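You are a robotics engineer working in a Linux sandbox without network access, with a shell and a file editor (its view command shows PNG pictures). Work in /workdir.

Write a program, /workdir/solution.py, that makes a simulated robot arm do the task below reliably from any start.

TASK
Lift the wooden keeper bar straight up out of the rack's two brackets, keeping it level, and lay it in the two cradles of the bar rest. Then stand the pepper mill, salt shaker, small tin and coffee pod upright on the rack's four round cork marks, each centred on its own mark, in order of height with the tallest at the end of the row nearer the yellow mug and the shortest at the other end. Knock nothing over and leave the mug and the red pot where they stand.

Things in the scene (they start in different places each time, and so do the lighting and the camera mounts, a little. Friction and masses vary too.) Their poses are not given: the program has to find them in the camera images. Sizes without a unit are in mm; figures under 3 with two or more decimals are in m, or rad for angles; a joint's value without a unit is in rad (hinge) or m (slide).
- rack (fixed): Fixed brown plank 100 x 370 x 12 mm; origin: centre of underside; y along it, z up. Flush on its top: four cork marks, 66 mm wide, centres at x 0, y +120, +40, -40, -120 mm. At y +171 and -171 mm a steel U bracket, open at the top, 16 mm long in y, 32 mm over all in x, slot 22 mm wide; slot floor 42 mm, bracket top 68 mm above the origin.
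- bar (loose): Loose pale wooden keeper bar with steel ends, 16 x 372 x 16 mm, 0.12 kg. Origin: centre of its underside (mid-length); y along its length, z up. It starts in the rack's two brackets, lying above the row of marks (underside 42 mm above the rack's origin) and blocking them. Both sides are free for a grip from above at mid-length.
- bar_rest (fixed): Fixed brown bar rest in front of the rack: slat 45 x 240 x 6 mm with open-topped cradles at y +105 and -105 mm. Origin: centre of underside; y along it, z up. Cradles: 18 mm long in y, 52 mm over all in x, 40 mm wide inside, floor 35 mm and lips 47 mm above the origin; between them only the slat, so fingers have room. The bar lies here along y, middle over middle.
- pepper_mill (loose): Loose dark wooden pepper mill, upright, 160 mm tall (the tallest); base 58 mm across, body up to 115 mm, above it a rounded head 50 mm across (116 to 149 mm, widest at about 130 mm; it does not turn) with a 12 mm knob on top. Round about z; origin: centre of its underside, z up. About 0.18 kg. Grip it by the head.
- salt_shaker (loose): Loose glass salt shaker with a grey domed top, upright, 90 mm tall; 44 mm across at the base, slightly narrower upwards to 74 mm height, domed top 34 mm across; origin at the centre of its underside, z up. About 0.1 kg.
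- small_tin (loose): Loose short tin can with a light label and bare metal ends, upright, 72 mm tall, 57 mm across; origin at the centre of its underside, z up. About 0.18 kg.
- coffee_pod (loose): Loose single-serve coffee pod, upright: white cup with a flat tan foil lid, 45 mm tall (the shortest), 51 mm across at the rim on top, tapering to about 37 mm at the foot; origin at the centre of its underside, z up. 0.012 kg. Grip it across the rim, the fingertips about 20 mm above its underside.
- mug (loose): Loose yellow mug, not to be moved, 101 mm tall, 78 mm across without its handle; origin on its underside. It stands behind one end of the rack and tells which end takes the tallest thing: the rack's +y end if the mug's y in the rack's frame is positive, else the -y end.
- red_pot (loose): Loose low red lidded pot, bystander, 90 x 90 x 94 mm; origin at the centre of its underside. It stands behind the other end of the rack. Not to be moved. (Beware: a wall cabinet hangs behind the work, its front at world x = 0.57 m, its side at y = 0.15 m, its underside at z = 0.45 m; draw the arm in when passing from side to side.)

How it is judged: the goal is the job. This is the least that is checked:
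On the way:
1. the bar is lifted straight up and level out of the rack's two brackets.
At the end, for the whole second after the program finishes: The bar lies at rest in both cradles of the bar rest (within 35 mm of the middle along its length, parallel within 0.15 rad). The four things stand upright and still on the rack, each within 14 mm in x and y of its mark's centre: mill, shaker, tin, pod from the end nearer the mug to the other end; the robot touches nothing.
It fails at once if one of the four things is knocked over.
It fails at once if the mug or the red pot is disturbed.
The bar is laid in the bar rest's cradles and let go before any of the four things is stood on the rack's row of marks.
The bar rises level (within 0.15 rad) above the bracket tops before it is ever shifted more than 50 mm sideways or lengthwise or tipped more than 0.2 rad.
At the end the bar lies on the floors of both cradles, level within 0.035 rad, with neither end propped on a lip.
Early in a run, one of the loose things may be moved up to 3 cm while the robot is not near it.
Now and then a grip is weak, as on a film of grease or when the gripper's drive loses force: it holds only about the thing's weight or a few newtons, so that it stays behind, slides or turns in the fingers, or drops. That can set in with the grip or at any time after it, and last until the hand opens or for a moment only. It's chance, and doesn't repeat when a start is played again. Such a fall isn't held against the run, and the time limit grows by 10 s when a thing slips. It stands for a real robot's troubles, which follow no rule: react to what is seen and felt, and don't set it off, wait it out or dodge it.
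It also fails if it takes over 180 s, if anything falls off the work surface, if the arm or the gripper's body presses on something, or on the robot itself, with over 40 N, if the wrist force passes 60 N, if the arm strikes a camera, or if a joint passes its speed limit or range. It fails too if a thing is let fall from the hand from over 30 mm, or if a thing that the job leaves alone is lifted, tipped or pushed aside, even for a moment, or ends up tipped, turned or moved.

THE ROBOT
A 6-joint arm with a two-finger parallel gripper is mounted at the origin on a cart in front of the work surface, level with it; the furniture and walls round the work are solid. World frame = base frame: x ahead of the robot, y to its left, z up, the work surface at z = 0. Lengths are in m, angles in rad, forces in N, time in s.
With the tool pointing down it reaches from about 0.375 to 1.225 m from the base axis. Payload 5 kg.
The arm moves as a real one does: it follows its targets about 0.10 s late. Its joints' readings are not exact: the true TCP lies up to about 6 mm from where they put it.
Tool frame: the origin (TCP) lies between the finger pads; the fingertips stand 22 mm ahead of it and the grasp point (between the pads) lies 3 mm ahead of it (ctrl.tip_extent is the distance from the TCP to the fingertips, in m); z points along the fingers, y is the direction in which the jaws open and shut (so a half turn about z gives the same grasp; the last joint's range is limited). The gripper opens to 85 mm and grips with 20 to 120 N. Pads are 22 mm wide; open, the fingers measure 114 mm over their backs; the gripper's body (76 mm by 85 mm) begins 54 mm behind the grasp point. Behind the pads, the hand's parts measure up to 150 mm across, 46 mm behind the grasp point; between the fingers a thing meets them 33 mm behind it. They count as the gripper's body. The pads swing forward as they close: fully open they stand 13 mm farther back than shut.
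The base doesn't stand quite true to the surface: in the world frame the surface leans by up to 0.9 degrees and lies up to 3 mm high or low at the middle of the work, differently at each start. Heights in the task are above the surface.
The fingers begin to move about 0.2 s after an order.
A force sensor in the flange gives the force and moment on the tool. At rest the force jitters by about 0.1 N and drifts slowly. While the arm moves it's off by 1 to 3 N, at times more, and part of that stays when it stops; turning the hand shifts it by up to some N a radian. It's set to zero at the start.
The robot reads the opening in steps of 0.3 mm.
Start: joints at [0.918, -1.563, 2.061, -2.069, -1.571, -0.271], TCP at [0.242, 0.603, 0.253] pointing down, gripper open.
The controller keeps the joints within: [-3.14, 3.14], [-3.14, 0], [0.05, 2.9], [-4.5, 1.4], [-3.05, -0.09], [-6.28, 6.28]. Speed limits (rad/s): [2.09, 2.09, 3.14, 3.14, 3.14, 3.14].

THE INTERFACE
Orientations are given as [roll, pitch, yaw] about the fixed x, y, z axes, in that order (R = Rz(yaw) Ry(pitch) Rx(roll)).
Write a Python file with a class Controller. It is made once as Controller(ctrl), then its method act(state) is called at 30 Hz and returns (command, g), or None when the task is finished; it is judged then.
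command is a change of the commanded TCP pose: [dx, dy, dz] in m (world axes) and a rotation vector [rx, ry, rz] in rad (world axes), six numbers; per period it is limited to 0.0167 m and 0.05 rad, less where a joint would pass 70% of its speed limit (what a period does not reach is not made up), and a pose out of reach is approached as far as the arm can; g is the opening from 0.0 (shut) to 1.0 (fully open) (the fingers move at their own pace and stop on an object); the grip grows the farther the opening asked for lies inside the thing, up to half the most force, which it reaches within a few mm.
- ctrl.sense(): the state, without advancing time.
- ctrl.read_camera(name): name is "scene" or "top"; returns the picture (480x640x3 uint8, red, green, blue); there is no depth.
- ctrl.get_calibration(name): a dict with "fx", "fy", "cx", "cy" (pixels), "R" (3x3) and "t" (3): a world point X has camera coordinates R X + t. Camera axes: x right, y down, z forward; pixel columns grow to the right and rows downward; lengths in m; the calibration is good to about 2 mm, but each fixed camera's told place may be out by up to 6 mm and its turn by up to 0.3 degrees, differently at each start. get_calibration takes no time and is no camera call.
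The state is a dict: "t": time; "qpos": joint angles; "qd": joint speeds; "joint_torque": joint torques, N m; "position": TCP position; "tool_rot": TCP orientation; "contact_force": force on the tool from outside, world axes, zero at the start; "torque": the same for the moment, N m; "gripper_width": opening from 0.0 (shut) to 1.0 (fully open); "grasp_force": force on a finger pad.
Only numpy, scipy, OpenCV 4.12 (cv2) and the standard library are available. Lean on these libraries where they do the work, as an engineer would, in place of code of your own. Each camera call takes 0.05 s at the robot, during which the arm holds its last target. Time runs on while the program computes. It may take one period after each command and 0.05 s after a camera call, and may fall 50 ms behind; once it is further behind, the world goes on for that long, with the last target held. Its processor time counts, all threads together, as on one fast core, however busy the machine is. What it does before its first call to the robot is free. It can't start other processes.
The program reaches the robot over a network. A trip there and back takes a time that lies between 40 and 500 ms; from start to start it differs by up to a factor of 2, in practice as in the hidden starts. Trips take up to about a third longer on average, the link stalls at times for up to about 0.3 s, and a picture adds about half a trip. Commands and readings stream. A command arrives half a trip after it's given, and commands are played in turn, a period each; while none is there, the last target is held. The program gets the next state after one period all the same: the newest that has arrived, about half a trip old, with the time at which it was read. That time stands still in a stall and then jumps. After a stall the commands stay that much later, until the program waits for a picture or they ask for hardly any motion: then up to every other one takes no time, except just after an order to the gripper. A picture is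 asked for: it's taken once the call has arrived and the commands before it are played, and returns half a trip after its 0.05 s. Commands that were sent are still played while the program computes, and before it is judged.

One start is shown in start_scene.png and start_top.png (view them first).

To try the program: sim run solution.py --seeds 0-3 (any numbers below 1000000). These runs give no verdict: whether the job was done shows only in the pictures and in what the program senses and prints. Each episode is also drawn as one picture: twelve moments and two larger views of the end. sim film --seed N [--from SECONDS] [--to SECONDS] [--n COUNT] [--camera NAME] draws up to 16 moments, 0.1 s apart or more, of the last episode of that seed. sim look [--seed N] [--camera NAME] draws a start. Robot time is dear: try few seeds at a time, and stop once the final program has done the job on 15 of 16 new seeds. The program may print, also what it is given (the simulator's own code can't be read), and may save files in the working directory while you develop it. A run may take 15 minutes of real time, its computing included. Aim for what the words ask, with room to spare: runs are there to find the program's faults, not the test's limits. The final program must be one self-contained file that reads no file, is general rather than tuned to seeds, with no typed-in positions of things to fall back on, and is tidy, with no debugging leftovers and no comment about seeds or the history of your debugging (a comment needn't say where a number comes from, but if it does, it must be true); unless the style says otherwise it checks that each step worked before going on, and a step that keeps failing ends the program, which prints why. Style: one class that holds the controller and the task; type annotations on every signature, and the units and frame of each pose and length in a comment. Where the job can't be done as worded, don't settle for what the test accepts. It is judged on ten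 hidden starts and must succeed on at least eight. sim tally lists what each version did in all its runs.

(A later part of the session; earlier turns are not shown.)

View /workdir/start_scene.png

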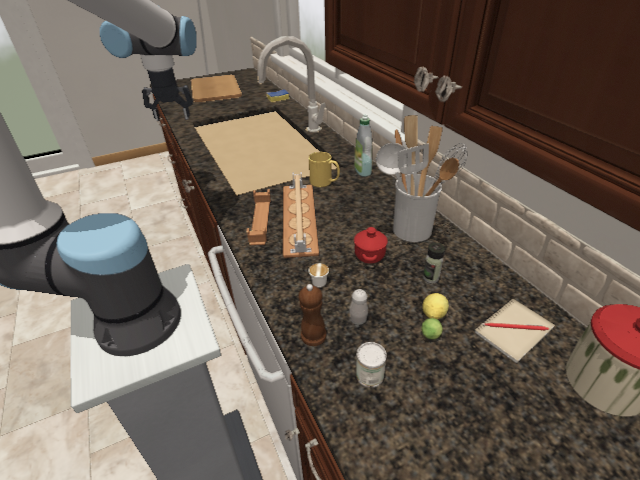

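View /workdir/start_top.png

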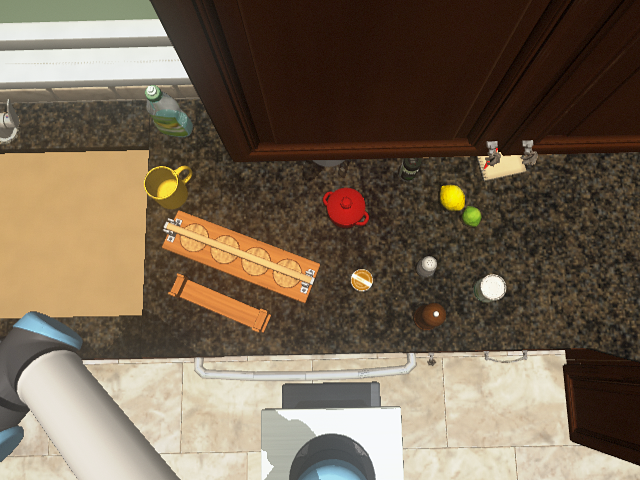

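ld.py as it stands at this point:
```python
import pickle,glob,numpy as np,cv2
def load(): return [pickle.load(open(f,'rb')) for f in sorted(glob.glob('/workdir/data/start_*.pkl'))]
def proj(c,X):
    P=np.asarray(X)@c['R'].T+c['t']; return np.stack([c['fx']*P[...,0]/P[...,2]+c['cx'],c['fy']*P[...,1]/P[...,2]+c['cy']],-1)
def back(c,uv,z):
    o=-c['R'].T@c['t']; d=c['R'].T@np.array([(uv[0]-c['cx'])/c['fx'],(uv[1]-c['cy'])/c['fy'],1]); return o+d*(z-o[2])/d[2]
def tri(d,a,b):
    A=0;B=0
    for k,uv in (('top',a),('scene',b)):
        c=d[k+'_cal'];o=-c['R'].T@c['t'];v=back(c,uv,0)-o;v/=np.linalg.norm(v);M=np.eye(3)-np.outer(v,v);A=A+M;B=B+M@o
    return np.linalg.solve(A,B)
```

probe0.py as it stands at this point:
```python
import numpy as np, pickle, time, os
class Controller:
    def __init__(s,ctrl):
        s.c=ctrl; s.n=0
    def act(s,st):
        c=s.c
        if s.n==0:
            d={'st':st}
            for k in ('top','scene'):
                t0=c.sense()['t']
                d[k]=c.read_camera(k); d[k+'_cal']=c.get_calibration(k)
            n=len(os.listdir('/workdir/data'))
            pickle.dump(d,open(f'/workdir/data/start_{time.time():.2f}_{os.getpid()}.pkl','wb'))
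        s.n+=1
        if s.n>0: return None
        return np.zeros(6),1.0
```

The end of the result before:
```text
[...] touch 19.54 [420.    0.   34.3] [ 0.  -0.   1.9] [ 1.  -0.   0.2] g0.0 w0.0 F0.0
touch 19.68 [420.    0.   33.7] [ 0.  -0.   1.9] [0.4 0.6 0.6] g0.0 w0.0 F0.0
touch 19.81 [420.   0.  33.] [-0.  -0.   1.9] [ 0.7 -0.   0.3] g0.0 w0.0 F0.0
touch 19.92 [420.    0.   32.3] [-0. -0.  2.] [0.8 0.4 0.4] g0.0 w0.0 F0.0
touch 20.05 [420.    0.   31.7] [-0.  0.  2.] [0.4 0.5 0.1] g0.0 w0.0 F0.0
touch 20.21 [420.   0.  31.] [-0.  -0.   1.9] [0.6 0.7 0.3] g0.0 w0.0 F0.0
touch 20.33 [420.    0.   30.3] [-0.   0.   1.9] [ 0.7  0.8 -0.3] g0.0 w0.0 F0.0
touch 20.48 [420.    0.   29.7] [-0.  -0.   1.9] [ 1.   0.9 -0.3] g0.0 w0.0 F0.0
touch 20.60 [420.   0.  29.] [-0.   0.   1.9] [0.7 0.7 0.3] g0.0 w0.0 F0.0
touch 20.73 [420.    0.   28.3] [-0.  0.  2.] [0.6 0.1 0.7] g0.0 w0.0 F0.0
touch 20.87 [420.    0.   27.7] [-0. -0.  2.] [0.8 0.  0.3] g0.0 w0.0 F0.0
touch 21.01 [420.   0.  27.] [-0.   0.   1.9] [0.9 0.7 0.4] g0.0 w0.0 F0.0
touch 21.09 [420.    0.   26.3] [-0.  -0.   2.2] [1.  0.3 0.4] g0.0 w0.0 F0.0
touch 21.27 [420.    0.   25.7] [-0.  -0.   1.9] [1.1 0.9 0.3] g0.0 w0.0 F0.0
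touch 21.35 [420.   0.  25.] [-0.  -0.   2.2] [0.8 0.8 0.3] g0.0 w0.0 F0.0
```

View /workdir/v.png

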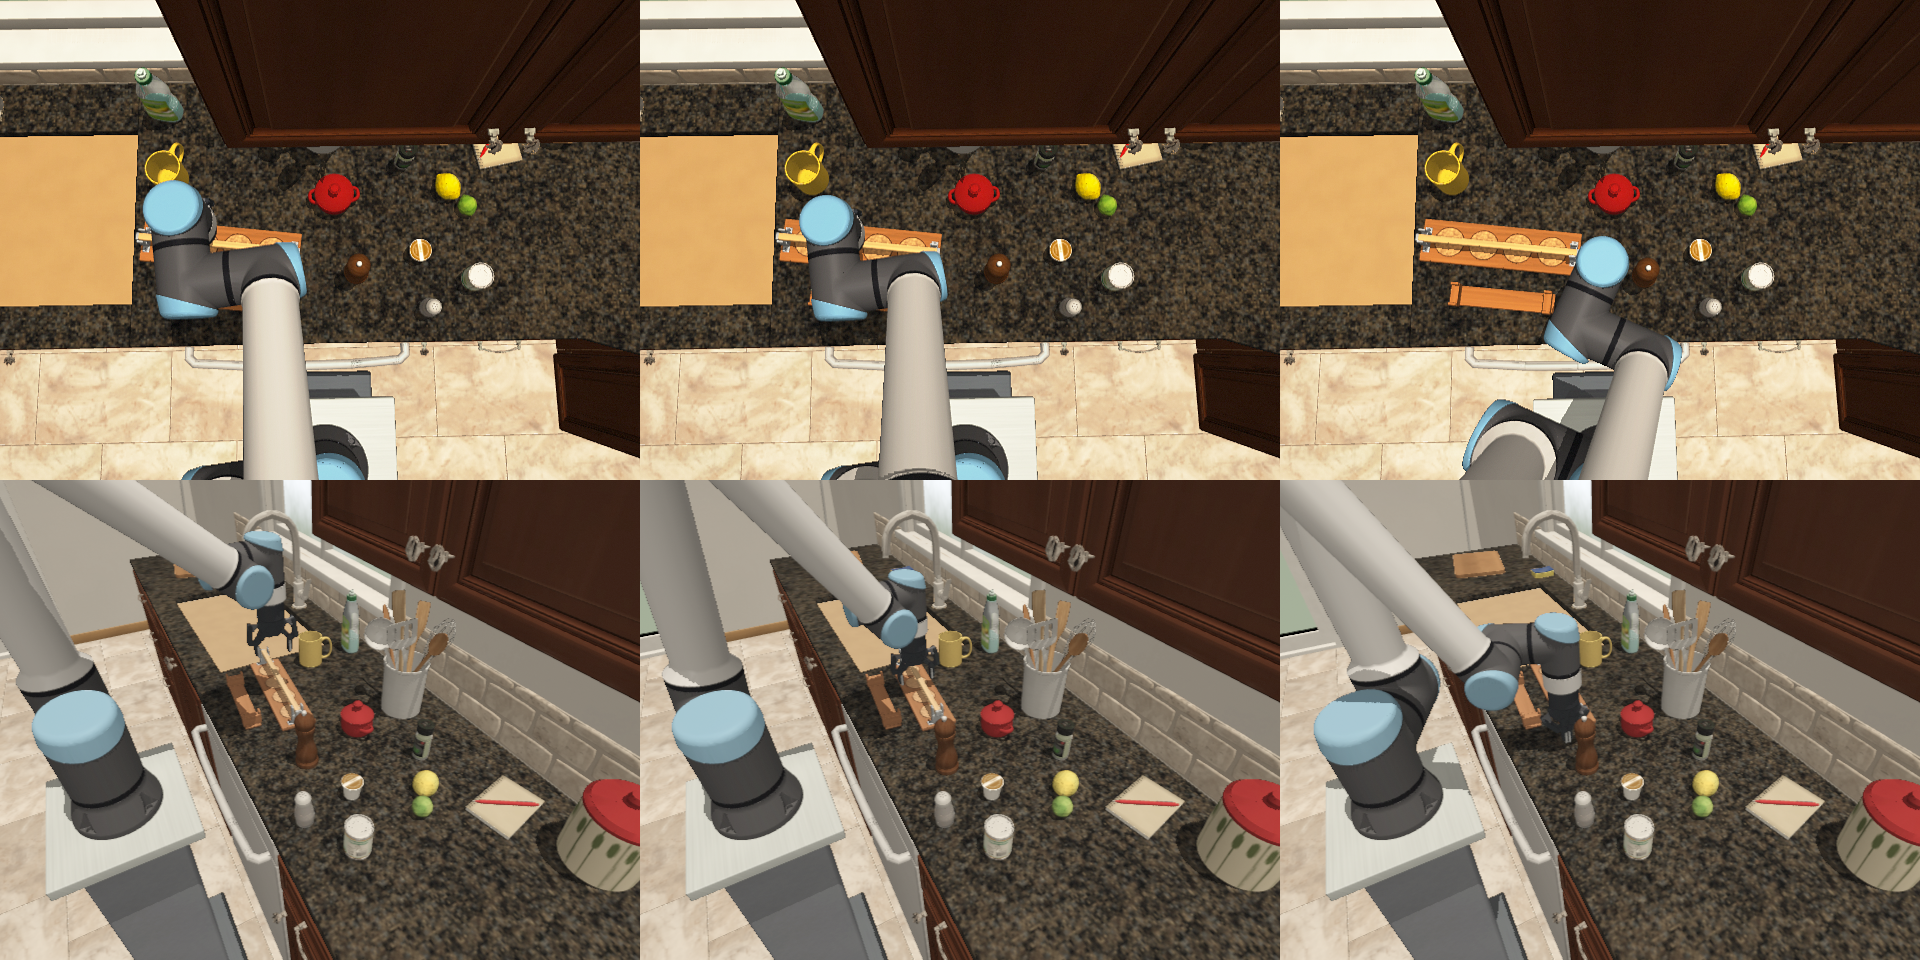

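```bash
cd /workdir; cat > t.py <<'E'
from ld import *
np.set_printoptions(precision=3,suppress=True,linewidth=200)
D=load();d=D[0]
print('knob',tri(d,(494,147),(412.5,68)),'edge',back(d['top_cal'],(480,143.6),.45),back(d['top_cal'],(225,146),.45))
L,P=pickle.load(open('p1.pkl','rb'))
for p in P:
    h=cv2.cvtColor(p['top'],cv2.COLOR_RGB2HSV);m=cv2.inRange(h,(90,40,70),(110,255,255))
    n,l,s,c=cv2.connectedComponentsWithStats(m)
    for i in range(1,n):
        if s[i,4]>1200: print(p['st']['position'],s[i],c[i],np.median(h[l==i],0),[back(p['top_cal'],c[i],p['st']['position'][2]+z)[:2] for z in(.30,.32)])
T=[]
for d in D[::2]:
    im=d['top'][150:350,130:530];h=cv2.cvtColor(im,cv2.COLOR_RGB2HSV)
    T.append(np.hstack([im[...,::-1]]+[cv2.cvtColor(x,cv2.COLOR_GRAY2BGR) for x in(im.min(2),h[...,1],np.clip(h[...,0].astype(int)*8,0,255).astype('u1'),cv2.subtract(im[...,0],im[...,2]))]))
cv2.imwrite('v.png',np.vstack(T))
d=D[0]
for n,(u,v) in dict(plank=(220,232),cork=(205,237),bar=(220,243),rest=(220,298),board=(100,220),mug=(178,182),pot=(334,203),mill=(356,272),knob=(359,263),pod=(426,250),tin=(481,275),shk=(434,305)).items(): print(n,d['top'][v,u],cv2.cvtColor(d['top'],cv2.COLOR_RGB2HSV)[v,u])
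for d in D: print(d['top'][200:260,50:100].mean((0,1)),d['top'][200:300,540:620].mean((0,1)))
E
python3 t.py
```

View /workdir/v.png

```text
knob [ 0.554 -0.246  0.542] edge [ 0.586 -0.251  0.45 ] [0.589 0.159 0.45 ]
[0.494 0.238 0.15 ] [ 143  180   60   56 2605] [171.962 207.577] [ 97.  84. 228.] [array([0.489, 0.242]), array([0.485, 0.237])]
[0.494 0.238 0.055] [ 159  195   55   51 2164] [185.586 219.723] [ 96.  84. 229.] [array([0.489, 0.242]), array([0.485, 0.237])]
[0.435 0.046 0.184] [ 290  216   63   61 2993] [320.862 246.263] [ 96.  77. 234.] [array([0.418, 0.008]), array([0.415, 0.009])]
[0.42 0.   0.04] [ 296  236   53   52 2159] [322.195 261.483] [ 96.  76. 236.] [array([0.413, 0.006]), array([0.411, 0.006])]
plank [212 124  58] [ 13 185 212]
cork [249 190 104] [ 18 149 249]
bar [248 206 115] [ 21 137 248]
rest [221 130  57] [ 13 189 221]
board [225 171 102] [ 17 139 225]
mug [110  86  23] [ 22 202 110]
pot [184  25  21] [  1 226 184]
mill [86 47 18] [ 13 202  86]
knob [254 250 238] [ 23  16 254]
pod [190 122  18] [ 18 231 190]
tin [250 244 230] [ 21  20 250]
shk [240 231 212] [ 20  30 240]
[226.798 173.938 103.565] [64.741 54.756 41.329]
[224.625 174.107 110.681] [62.43  54.088 43.371]
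[221.59  169.708 110.522] [63.782 54.746 44.508]
[225.825 179.189 111.392] [64.582 54.87  42.41 ]
[203.628 163.21  112.961] [73.424 62.768 48.539]
[203.1   163.526 116.859] [74.826 62.34  47.362]
[201.074 156.368 106.568] [67.666 57.843 46.421]
[210.728 165.701 112.567] [67.934 58.06  45.553]
[201.629 164.767 120.447] [75.36  61.871 45.716]
[206.16  162.449 109.949] [63.528 54.175 42.161]
[220.211 164.586 102.739] [62.223 52.47  41.422]
[225.119 173.43  110.029] [58.487 50.085 40.195]
```

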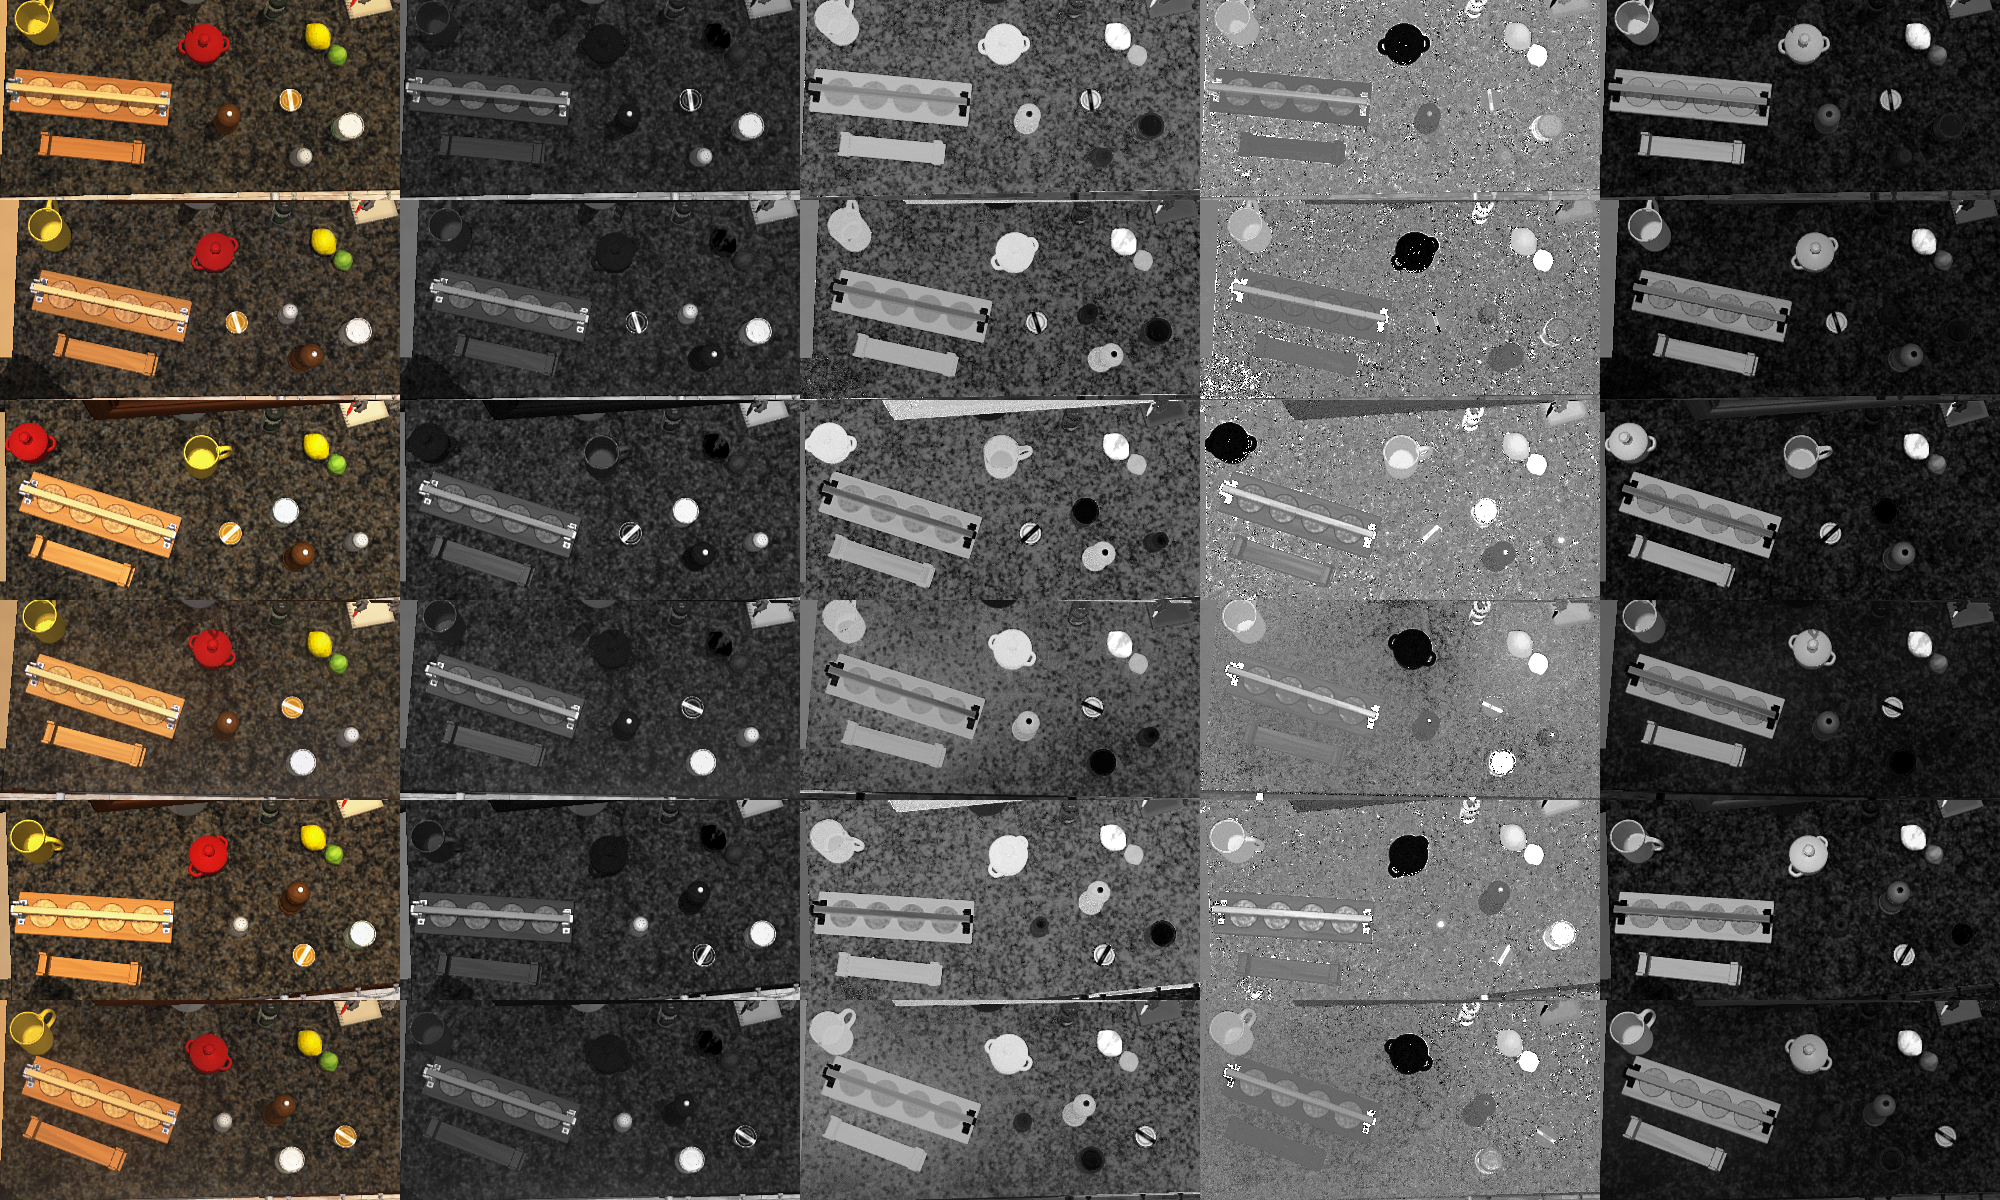

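```bash
cd /workdir; cat > part_head.py <<'E'
"""Move the keeper bar to its rest, then stand four things on the rack in order of height.

Units are m, rad, N and s throughout. Unless a comment says otherwise, positions are in the world
(robot base) frame as the arm reads it, and heights are above the work surface.
A hand pose is [x, y, z, yaw] of the TCP, pointing down; yaw is the direction the jaws move in.
A flat pose is [x, y, yaw] of the rack, the rest or the bar; yaw is the direction of its own x axis.
"""
from typing import Any, Generator, Optional

import cv2
import numpy as np
from scipy import ndimage, optimize
from scipy.spatial.transform import Rotation

Array = np.ndarray
Command = tuple[Array, float]
Steps = Generator[Command, None, Any]  # yields one command per period, may return a result

DT = 1 / 30  # s, control period

# The four things, tallest first. Lengths in m, heights above the thing's underside.
#   grip_z: TCP height in the grip; width: opening in the grip; slide: how far it can slip down and
#   still be held; face_z: height of the white feature seen from above;
#   edge: (radius, weight) rings whose weighted whiteness peaks when centred on that feature.
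THINGS = {
    "pepper mill": dict(height=0.160, radius=0.029, grip_z=0.134, width=0.050, slide=0.020,
                        face_z=0.154, edge=((0.003, 1.0), (0.008, -1.0))),
    "salt shaker": dict(height=0.090, radius=0.022, grip_z=0.072, width=0.040, slide=0.030,
                        face_z=0.081, edge=((0.014, 1.0), (0.019, -1.0))),
    "small tin": dict(height=0.072, radius=0.029, grip_z=0.058, width=0.057, slide=0.030,
                      face_z=0.072, edge=((0.027, 1.0), (0.031, -1.0))),
    "coffee pod": dict(height=0.045, radius=0.026, grip_z=0.038, width=0.051, slide=0.025,
                       face_z=0.045, edge=((0.0245, 1.0), (0.021, -0.5), (0.028, -0.5))),
}
# The steady tin goes first and measures the lean of the surface; the mill would be in the way.
ORDER = ("small tin", "coffee pod", "salt shaker", "pepper mill")

# Rack, bar and rest: m, each in its own frame.
RACK_SIZE, RACK_TOP = (0.100, 0.370), 0.012
MARK_Y, MARK_RADIUS = (0.120, 0.040, -0.040, -0.120), 0.033
BRACKET_Y, BRACKET_FLOOR, BRACKET_TOP = 0.171, 0.042, 0.068
BAR_SIDE, BAR_LENGTH = 0.016, 0.372
REST_SIZE, REST_TOP = (0.045, 0.240), 0.006
CRADLE_Y, CRADLE_FLOOR, CRADLE_LIP = 0.105, 0.035, 0.047

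# The part of the counter that is searched, and the cell size of the search (m, world frame).
AREA_X, AREA_Y, CELL = (0.26, 0.74), (-0.52, 0.52), 0.002
CAP_Z = 0.295  # m, middle of the blue wrist cap above the TCP; it lies on the tool axis

E
cat > part_vision.py <<'E'
    # ------------------------------------------------------------------ camera geometry

    @staticmethod
    def _place(flat: Array, local: Any) -> Array:
        """World xy (m) of points given as xy (m) in the frame of a flat pose."""
        c, s = np.cos(flat[2]), np.sin(flat[2])
        return np.asarray(local) @ np.array([[c, s], [-s, c]]) + flat[:2]

    @staticmethod
    def _local(flat: Array, xy: Any) -> Array:
        """The inverse of _place: world xy (m) to xy (m) in the frame of a flat pose."""
        c, s = np.cos(flat[2]), np.sin(flat[2])
        return (np.asarray(xy) - flat[:2]) @ np.array([[c, -s], [s, c]])

    def _camera_matrix(self, error: Array) -> Array:
        """3x4 projection of the top camera, shifted (m) and turned (rad) by the six of `error`."""
        told = self.calibration
        k = np.array([[told["fx"], 0, told["cx"]], [0, told["fy"], told["cy"]], [0, 0, 1]])
        turn = Rotation.from_rotvec(error[3:]).as_matrix()
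        return k @ turn @ np.column_stack([told["R"], told["t"] + error[:3]])

    def _homography(self, z: float) -> Array:
        """Maps world xy (m) on the plane at height z (m) to pixels."""
        p = self.projection
        return np.column_stack([p[:, 0], p[:, 1], p[:, 2] * z + p[:, 3]])

    def _sample(self, channel: Array, xy: Array, z: float) -> Array:
        """Values of an image channel at world points xy (m) at height z (m)."""
        uv = cv2.perspectiveTransform(xy.reshape(1, -1, 2), self._homography(z))[0]
        return ndimage.map_coordinates(channel, uv.T[::-1], order=1)

    def _plan_view(self, channel: Array, z: float) -> Array:
        """A channel resampled over the search area at height z (m): rows along x, columns along y."""
        grid = np.array([[0, CELL, AREA_X[0]], [CELL, 0, AREA_Y[0]], [0, 0, 1]])
        size = (round(np.ptp(AREA_Y) / CELL), round(np.ptp(AREA_X) / CELL))
        return cv2.warpPerspective(channel.astype(np.float32), self._homography(z) @ grid, size,
                                   flags=cv2.INTER_LINEAR | cv2.WARP_INVERSE_MAP)

    @staticmethod
    def _cell_xy(column_row: Any) -> Array:
        """World xy (m) of a plan view's cell."""
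        return np.array([AREA_X[0], AREA_Y[0]]) + CELL * np.asarray(column_row)[::-1]

    def _calibrate(self, image: Array) -> bool:
        """Refit the camera's pose to all sightings of the wrist cap, this picture's included.

        What the camera then measures is in the frame the arm reads, joint errors and all.
        """
        cap = np.append(self.state["position"] + [0, 0, CAP_Z], 1.0)  # m, homogeneous
        expected = self.projection @ cap
        blue = cv2.inRange(cv2.cvtColor(image, cv2.COLOR_RGB2HSV), (85, 30, 70), (112, 255, 255))
        _, _, stats, centres = cv2.connectedComponentsWithStats(blue)
        for (_, _, w, h, area), centre in zip(stats[1:], centres[1:]):
            is_disc = area > 1000 and abs(w - h) < 0.15 * w and area > 0.72 * w * h
            if is_disc and np.linalg.norm(centre - expected[:2] / expected[2]) < 20:
                self.sightings.append((cap, centre))
                break
        else:
            return False
        caps, pixels = (np.array(column) for column in zip(*self.sightings))
        spread = np.array([0.004] * 3 + [0.002] * 3)  # m, rad: likely error of the told pose

        def residuals(scaled: Array) -> Array:
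            seen = caps @ self._camera_matrix(scaled * spread).T
            return np.append((seen[:, :2] / seen[:, 2:] - pixels) / 0.5, scaled)

        self.projection = self._camera_matrix(optimize.least_squares(residuals, np.zeros(6)).x * spread)
        return True

    # ------------------------------------------------------------------ finding things

    @staticmethod
    def _polish(score: Any, start: Array, steps: Any) -> Array:
        """The local maximum of `score` near `start`; `steps` are the first steps on each axis."""
        simplex = np.vstack([start, start + np.diag(steps)])
        return optimize.minimize(lambda p: -score(p), start, method="Nelder-Mead",
                                 options=dict(initial_simplex=simplex, xatol=1e-4, fatol=0.1)).x

    def _find_strip(self, channel: Array, size: tuple[float, float], z: float,
                    yaws: Array) -> tuple[Array, float]:
        """Flat pose and contrast of a bright rectangle of `size` (m) lying at height z (m)."""
        plan = cv2.resize(self._plan_view(channel, z), None, fx=0.5, fy=0.5, interpolation=cv2.INTER_AREA)
        across, along = (2 * round(side / (4 * CELL) - 0.5) + 1 for side in size)
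        side = max(plan.shape)
        middle = (np.array(plan.shape[::-1]) - 1) / 2
        flank = across // 2 + 2  # cells from the axis to the darker strip on either side
        best = (-np.inf, np.zeros(3))
        for yaw in yaws:
            turn = cv2.getRotationMatrix2D(tuple(middle), -np.degrees(yaw), 1.0)
            turn[:, 2] += side / 2 - middle
            turned = cv2.warpAffine(plan, turn, (side, side))
            beside = cv2.blur(turned, (along, 1))
            outside = np.maximum(np.roll(beside, flank, 0), np.roll(beside, -flank, 0))
            _, contrast, _, peak = cv2.minMaxLoc(cv2.blur(turned, (along, across)) - outside)
            if contrast > best[0]:
                cell = 2 * cv2.invertAffineTransform(turn) @ [*peak, 1] + 0.5
                best = (contrast, np.append(self._cell_xy(cell), yaw))
        return best[1], best[0]

    def _edge_contrast(self, channel: Array, flat: Array, z: float, points: Array, normals: Array) -> float:
        """Mean drop of a channel across an outline: points (m) and outward normals in `flat`'s frame."""
        inside, outside = (self._sample(channel, self._place(flat, points + reach * normals), z)
                           for reach in (-0.002, 0.002))
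        return float(np.mean(inside - outside))

    @staticmethod
    def _outline(size: tuple[float, float], span: float, ends: Any) -> tuple[Array, Array]:
        """Points (m) and normals on a rectangle's long sides within +-span, and at x = `ends` on its ends."""
        rows = [(s * size[0] / 2, y, s, 0) for s in (-1, 1) for y in np.linspace(-span, span, 40)]
        rows += [(x, s * size[1] / 2, 0, s) for s in (-1, 1) for x in ends]
        return np.array(rows)[:, :2], np.array(rows)[:, 2:]

    def _find_fixtures(self, image: Array) -> None:
        """Find the rack and the bar rest, or refine them if they are known."""
        red, green, blue = cv2.split(cv2.GaussianBlur(image.astype(np.float32), (0, 0), 0.6))
        wood = np.clip(red - blue, 0, 150)
        if self.rack is None:
            yaws = np.arange(-0.9, 0.9, 0.03)
            rack, rack_contrast = self._find_strip(wood, RACK_SIZE, RACK_TOP, yaws)
            rest, rest_contrast = self._find_strip(wood, REST_SIZE, 0.015, yaws)
            if min(rack_contrast, rest_contrast) < 40:
                raise RuntimeError("the rack or the bar rest is not in the picture")
            self.rack, self.rest = rack, rest
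        plank = self._outline(RACK_SIZE, 0.17, np.outer((-1, 1), np.linspace(0.036, 0.046, 6)).ravel())
        angles = np.add.outer((0, np.pi), np.linspace(-0.85, 0.85, 10)).ravel()  # arcs clear of the bar
        arcs = np.column_stack([np.cos(angles), np.sin(angles)])
        marks = np.vstack([MARK_RADIUS * arcs + [0, y] for y in MARK_Y]), np.tile(arcs, (4, 1))
        self.rack = self._polish(lambda p: self._edge_contrast(wood, p, RACK_TOP, *plank)
                                 + self._edge_contrast(green, p, RACK_TOP, *marks),
                                 self.rack, (0.002, 0.002, 0.01))
        slat = self._outline(REST_SIZE, 0.08, ())
        cradles = self._outline((0.0, 2 * CRADLE_Y + 0.022), 0.0, np.linspace(-0.015, 0.015, 10))
        self.rest = self._polish(lambda p: self._edge_contrast(wood, p, REST_TOP / 2, *slat)
                                 + self._edge_contrast(wood, p, 0.02, cradles[0][80:], cradles[1][80:]),
                                 self.rest, (0.002, 0.002, 0.01))

    def _find_bar(self, image: Array, z: float) -> Optional[Array]:
        """Flat pose of the bar if its top lies at height z (m)."""
        red, green, blue = cv2.split(image.astype(np.float32))
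        pale = green * np.clip((red - blue - 40) / 30, 0, 1)
        flat, contrast = self._find_strip(pale, (BAR_SIDE - 0.004, BAR_LENGTH - 0.02), z,
                                          self.rack[2] + np.arange(-1.56, 1.57, 0.03))
        if contrast < 18:
            return None
        sides = self._outline((BAR_SIDE, BAR_LENGTH - 0.012), 0.16, np.linspace(-0.004, 0.004, 6))
        return self._polish(lambda p: self._edge_contrast(pale, p, z, *sides), flat, (0.002, 0.002, 0.01))

    def _find_bystanders(self, image: Array) -> None:
        """Find the mug and the red pot: the largest yellow and red patches behind the rack."""
        hue, saturation, value = cv2.split(cv2.cvtColor(image, cv2.COLOR_RGB2HSV))
        vivid = (saturation > 140) & (value > 60)
        for name, colour in (("mug", (hue >= 21) & (hue <= 34)), ("red pot", (hue <= 5) | (hue >= 172))):
            plan = (self._plan_view(vivid & colour, 0.05) > 0.5).astype(np.uint8)
            plan = cv2.morphologyEx(cv2.medianBlur(plan, 5), cv2.MORPH_OPEN, np.ones((11, 11), np.uint8))
            _, _, stats, centres = cv2.connectedComponentsWithStats(plan)
            found = []
            for area, centre in zip(stats[1:, cv2.CC_STAT_AREA], centres[1:]):
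                x, y = self._local(self.rack, self._cell_xy(centre))
                if x > RACK_SIZE[0] / 2 and abs(y) < 0.35:
                    found.append((area, *self._cell_xy(centre)))
            if not found:
                raise RuntimeError(f"the {name} is not in the picture")
            self.bystanders[name] = np.array(max(found)[1:])

    def _find_things(self, image: Array) -> dict[str, Array]:
        """World xy (m) of each thing that is seen upright, told by the pattern of its top."""
        hue, saturation, value = cv2.split(cv2.cvtColor(image, cv2.COLOR_RGB2HSV))
        whiteness = image.min(axis=2).astype(np.float32)
        white = (whiteness > 0.58 * np.percentile(whiteness, 98)) & (saturation < 85)
        brown = (hue >= 4) & (hue <= 16) & (saturation > 95) & (value < 175)
        tan = (hue >= 12) & (hue <= 25) & (saturation > 110) & (value > 110)
        u, v = np.meshgrid(*[np.arange(-20, 21) * CELL] * 2)  # m, offsets from a thing's centre
        r = np.hypot(u, v)

        def share(plan: Array, zone: Array) -> Array:
            return cv2.filter2D(plan, -1, (zone / zone.sum()).astype(np.float32))

        def pattern(name: str, z: float) -> Array:
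            lit = self._plan_view(white, z)
            if name == "small tin":
                return share(lit, r < 0.023) * (1 - share(lit, (r > 0.033) & (r < 0.039))) ** 2
            if name == "salt shaker":
                return share(lit, r < 0.012) ** 2 * (1 - share(lit, (r > 0.021) & (r < 0.027))) ** 2
            if name == "pepper mill":
                return share(lit, r < 0.004) * share(self._plan_view(brown, z), (r > 0.009) & (r < 0.020))
            foil = self._plan_view(tan, z)
            bands = [np.abs(u * np.cos(a) + v * np.sin(a)) for a in np.arange(12) * np.pi / 12]
            return np.max([share(lit, (r < 0.021) & (band < 0.003))
                           * share(foil, (r < 0.020) & (band > 0.008)) for band in bands], axis=0)

        angles = np.arange(48) * np.pi / 24
        circle = np.column_stack([np.cos(angles), np.sin(angles)])
        smooth = cv2.GaussianBlur(whiteness, (0, 0), 0.6)
        found = {}
        for name, thing in THINGS.items():
            z = thing["face_z"]
            _, match, _, peak = cv2.minMaxLoc(pattern(name, z))
            self.dbg[name] = match, np.sort(np.where(ndimage.maximum_filter(pattern(name, z), 31) == pattern(name, z), pattern(name, z), 0).ravel())[-2] if self.dbg.get('on') else 0
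            if match < 0.55:
                continue
            xy = self._cell_xy(peak)
            for _ in range(2):  # the second pass allows for the plank under the thing
                xy = self._polish(lambda p: sum(weight * self._sample(smooth, p + radius * circle, z).mean()
                                                for radius, weight in thing["edge"]), xy, (0.002, 0.002))
                z = thing["face_z"] + self._ground(xy)
            found[name] = xy
        return found

    def _ground(self, xy: Array) -> float:
        """Height (m) of what a thing at world xy (m) stands on: the plank or the counter."""
        return RACK_TOP if np.all(np.abs(self._local(self.rack, xy)) < np.divide(RACK_SIZE, 2)) else 0.0

E
cat > tv.py <<'E'
from ld import *
import time
src=open('part_head.py').read()+'class Controller:\n'+open('part_vision.py').read()
exec(src)
np.set_printoptions(precision=3,suppress=True,linewidth=200)
T=[]
for d in load():
    c=Controller();c.calibration=d['top_cal'];c.projection=c._camera_matrix(np.zeros(6));c.rack=None;c.bystanders={};c.dbg={'on':1}
    im=d['top'];t=time.process_time()
    c._find_fixtures(im);t1=time.process_time();b=c._find_bar(im,.058);t2=time.process_time();c._find_bystanders(im);th=c._find_things(im)
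    print(c.rack,c._local(c.rack,c.rest[:2]),'%.3f'%(c.rest[2]-c.rack[2]),b is not None and (c._local(c.rack,b[:2])*1e3,round(b[2]-c.rack[2],3)),[c._local(c.rack,v) for v in c.bystanders.values()],np.array(list(c.dbg.values())[1:]).ravel(),np.diff([t,t1,t2,time.process_time()]))
    v=cv2.resize(im[150:350,130:530,::-1],None,fx=2.5,fy=2.5,interpolation=cv2.INTER_CUBIC)
    def dr(xy,z):
        uv=(proj(d['top_cal'],np.c_[xy,np.full(len(xy),z)])-[130,150]+.5)*2.5-.5
        cv2.polylines(v,[np.int32(uv*16)],True,(255,255,0),1,cv2.LINE_AA,4)
    a=np.linspace(0,6.28,30);C=np.c_[np.cos(a),np.sin(a)];Q=np.array([[1,1],[1,-1],[-1,-1],[-1,1]])/2
    dr(c._place(c.rack,Q*RACK_SIZE),.012);dr(c._place(c.rest,Q*REST_SIZE),.006)
    if b is not None: dr(c._place(b,Q*[.016,.372]),.058)
    for y in MARK_Y: dr(c._place(c.rack,C*.033+[0,y]),.012)
    for n,p in th.items(): dr(p+C*(THINGS[n]['edge'][0][0]+.003),THINGS[n]['face_z']);dr(p+C*THINGS[n]['radius'],0)
    for p in c.bystanders.values(): dr(p+C*.05,.05)
    T.append(v)
cv2.imwrite('v.png',np.vstack([np.hstack(T[i*2:i*2+2]) for i in range(4)]))
E
python3 tv.py
```

View /workdir/v.png

```text
[ 0.494  0.24  -0.116] [-0.119 -0.015] 0.005 (array([-228.587,    9.29 ]), np.float64(0.131)) [array([0.156, 0.138]), array([ 0.143, -0.253])] [1.    1.    0.954 0.598 1.    0.423 0.844 0.409] [0.377 0.305 2.232]
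[ 0.506  0.207 -0.4  ] [-0.12   0.021] -0.077 (array([ -49.986, -505.39 ]), np.float64(0.387)) [array([ 0.188, -0.193]), array([0.112, 0.202])] [0.997 0.705 1.    1.    0.984 0.562 0.936 0.461] [0.401 0.306 2.104]
[ 0.487  0.2   -0.225] [-0.117 -0.021] 0.006 (array([-0.577, -1.044]), np.float64(0.001)) [array([0.141, 0.179]), array([ 0.169, -0.215])] [0.925 0.702 0.997 0.593 1.    0.769 0.957 0.328] [0.398 0.279 1.823]
[ 0.497  0.209 -0.375] [-0.122  0.009] -0.053 (array([-0.176,  1.15 ]), np.float64(-0.001)) [array([0.099, 0.219]), array([ 0.206, -0.196])] [0.988 0.666 0.955 0.552 0.994 0.414 0.895 0.383] [0.288 0.311 2.01 ]
[ 0.504  0.216 -0.38 ] [-0.116  0.006] -0.005 (array([ 0.38 , -0.977]), np.float64(-0.0)) [array([ 0.193, -0.187]), array([0.104, 0.204])] [0.999 0.703 1.    1.    1.    1.    0.944 0.463] [0.346 0.25  2.111]
[ 0.505  0.227 -0.319] [-0.124  0.013] -0.040 (array([ 0.68 , -1.469]), np.float64(0.0)) [array([ 0.173, -0.223]), array([0.134, 0.159])] [0.954 0.68  0.978 0.503 1.    0.719 0.964 0.337] [0.405 0.322 2.437]
[ 0.499  0.207 -0.285] [-0.119 -0.011] 0.055 (array([0.548, 1.334]), np.float64(0.002)) [array([0.123, 0.19 ]), array([ 0.177, -0.21 ])] [1.    0.648 0.976 0.976 1.    1.    0.952 0.949] [0.457 0.299 2.524]
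[ 0.503  0.232 -0.331] [-0.118 -0.008] -0.034 (array([-0.409,  2.548]), np.float64(-0.0)) [array([ 0.199, -0.219]), array([0.132, 0.171])] [0.982 0.689 0.957 0.642 1.    1.    0.929 0.407] [0.421 0.299 2.367]
[ 0.493  0.233 -0.165] [-0.124 -0.007] -0.039 (array([ 0.217, -1.109]), np.float64(-0.0)) [array([0.172, 0.163]), array([ 0.159, -0.259])] [0.976 0.626 1.    1.    1.    1.    0.944 0.47 ] [0.439 0.292 1.738]
[ 0.514  0.208 -0.168] [-0.125 -0.008] -0.069 (array([0.785, 3.253]), np.float64(0.001)) [array([ 0.128, -0.241]), array([0.141, 0.175])] [0.981 0.759 1.    1.    1.    0.572 0.941 0.357] [0.273 0.166 2.043]
[ 0.51   0.206 -0.358] [-0.121  0.012] -0.024 (array([ -71.409, -504.161]), np.float64(0.354)) [array([0.092, 0.202]), array([ 0.179, -0.208])] [0.977 0.697 0.977 0.519 1.    0.406 0.86  0.347] [0.437 0.315 2.417]
[ 0.479  0.213 -0.39 ] [-0.115  0.009] -0.001 (array([-0.232,  4.245]), np.float64(-0.0)) [array([0.112, 0.196]), array([ 0.212, -0.203])] [0.956 0.695 0.955 0.638 0.983 0.665 0.925 0.391] [0.219 0.16  1.435]
```

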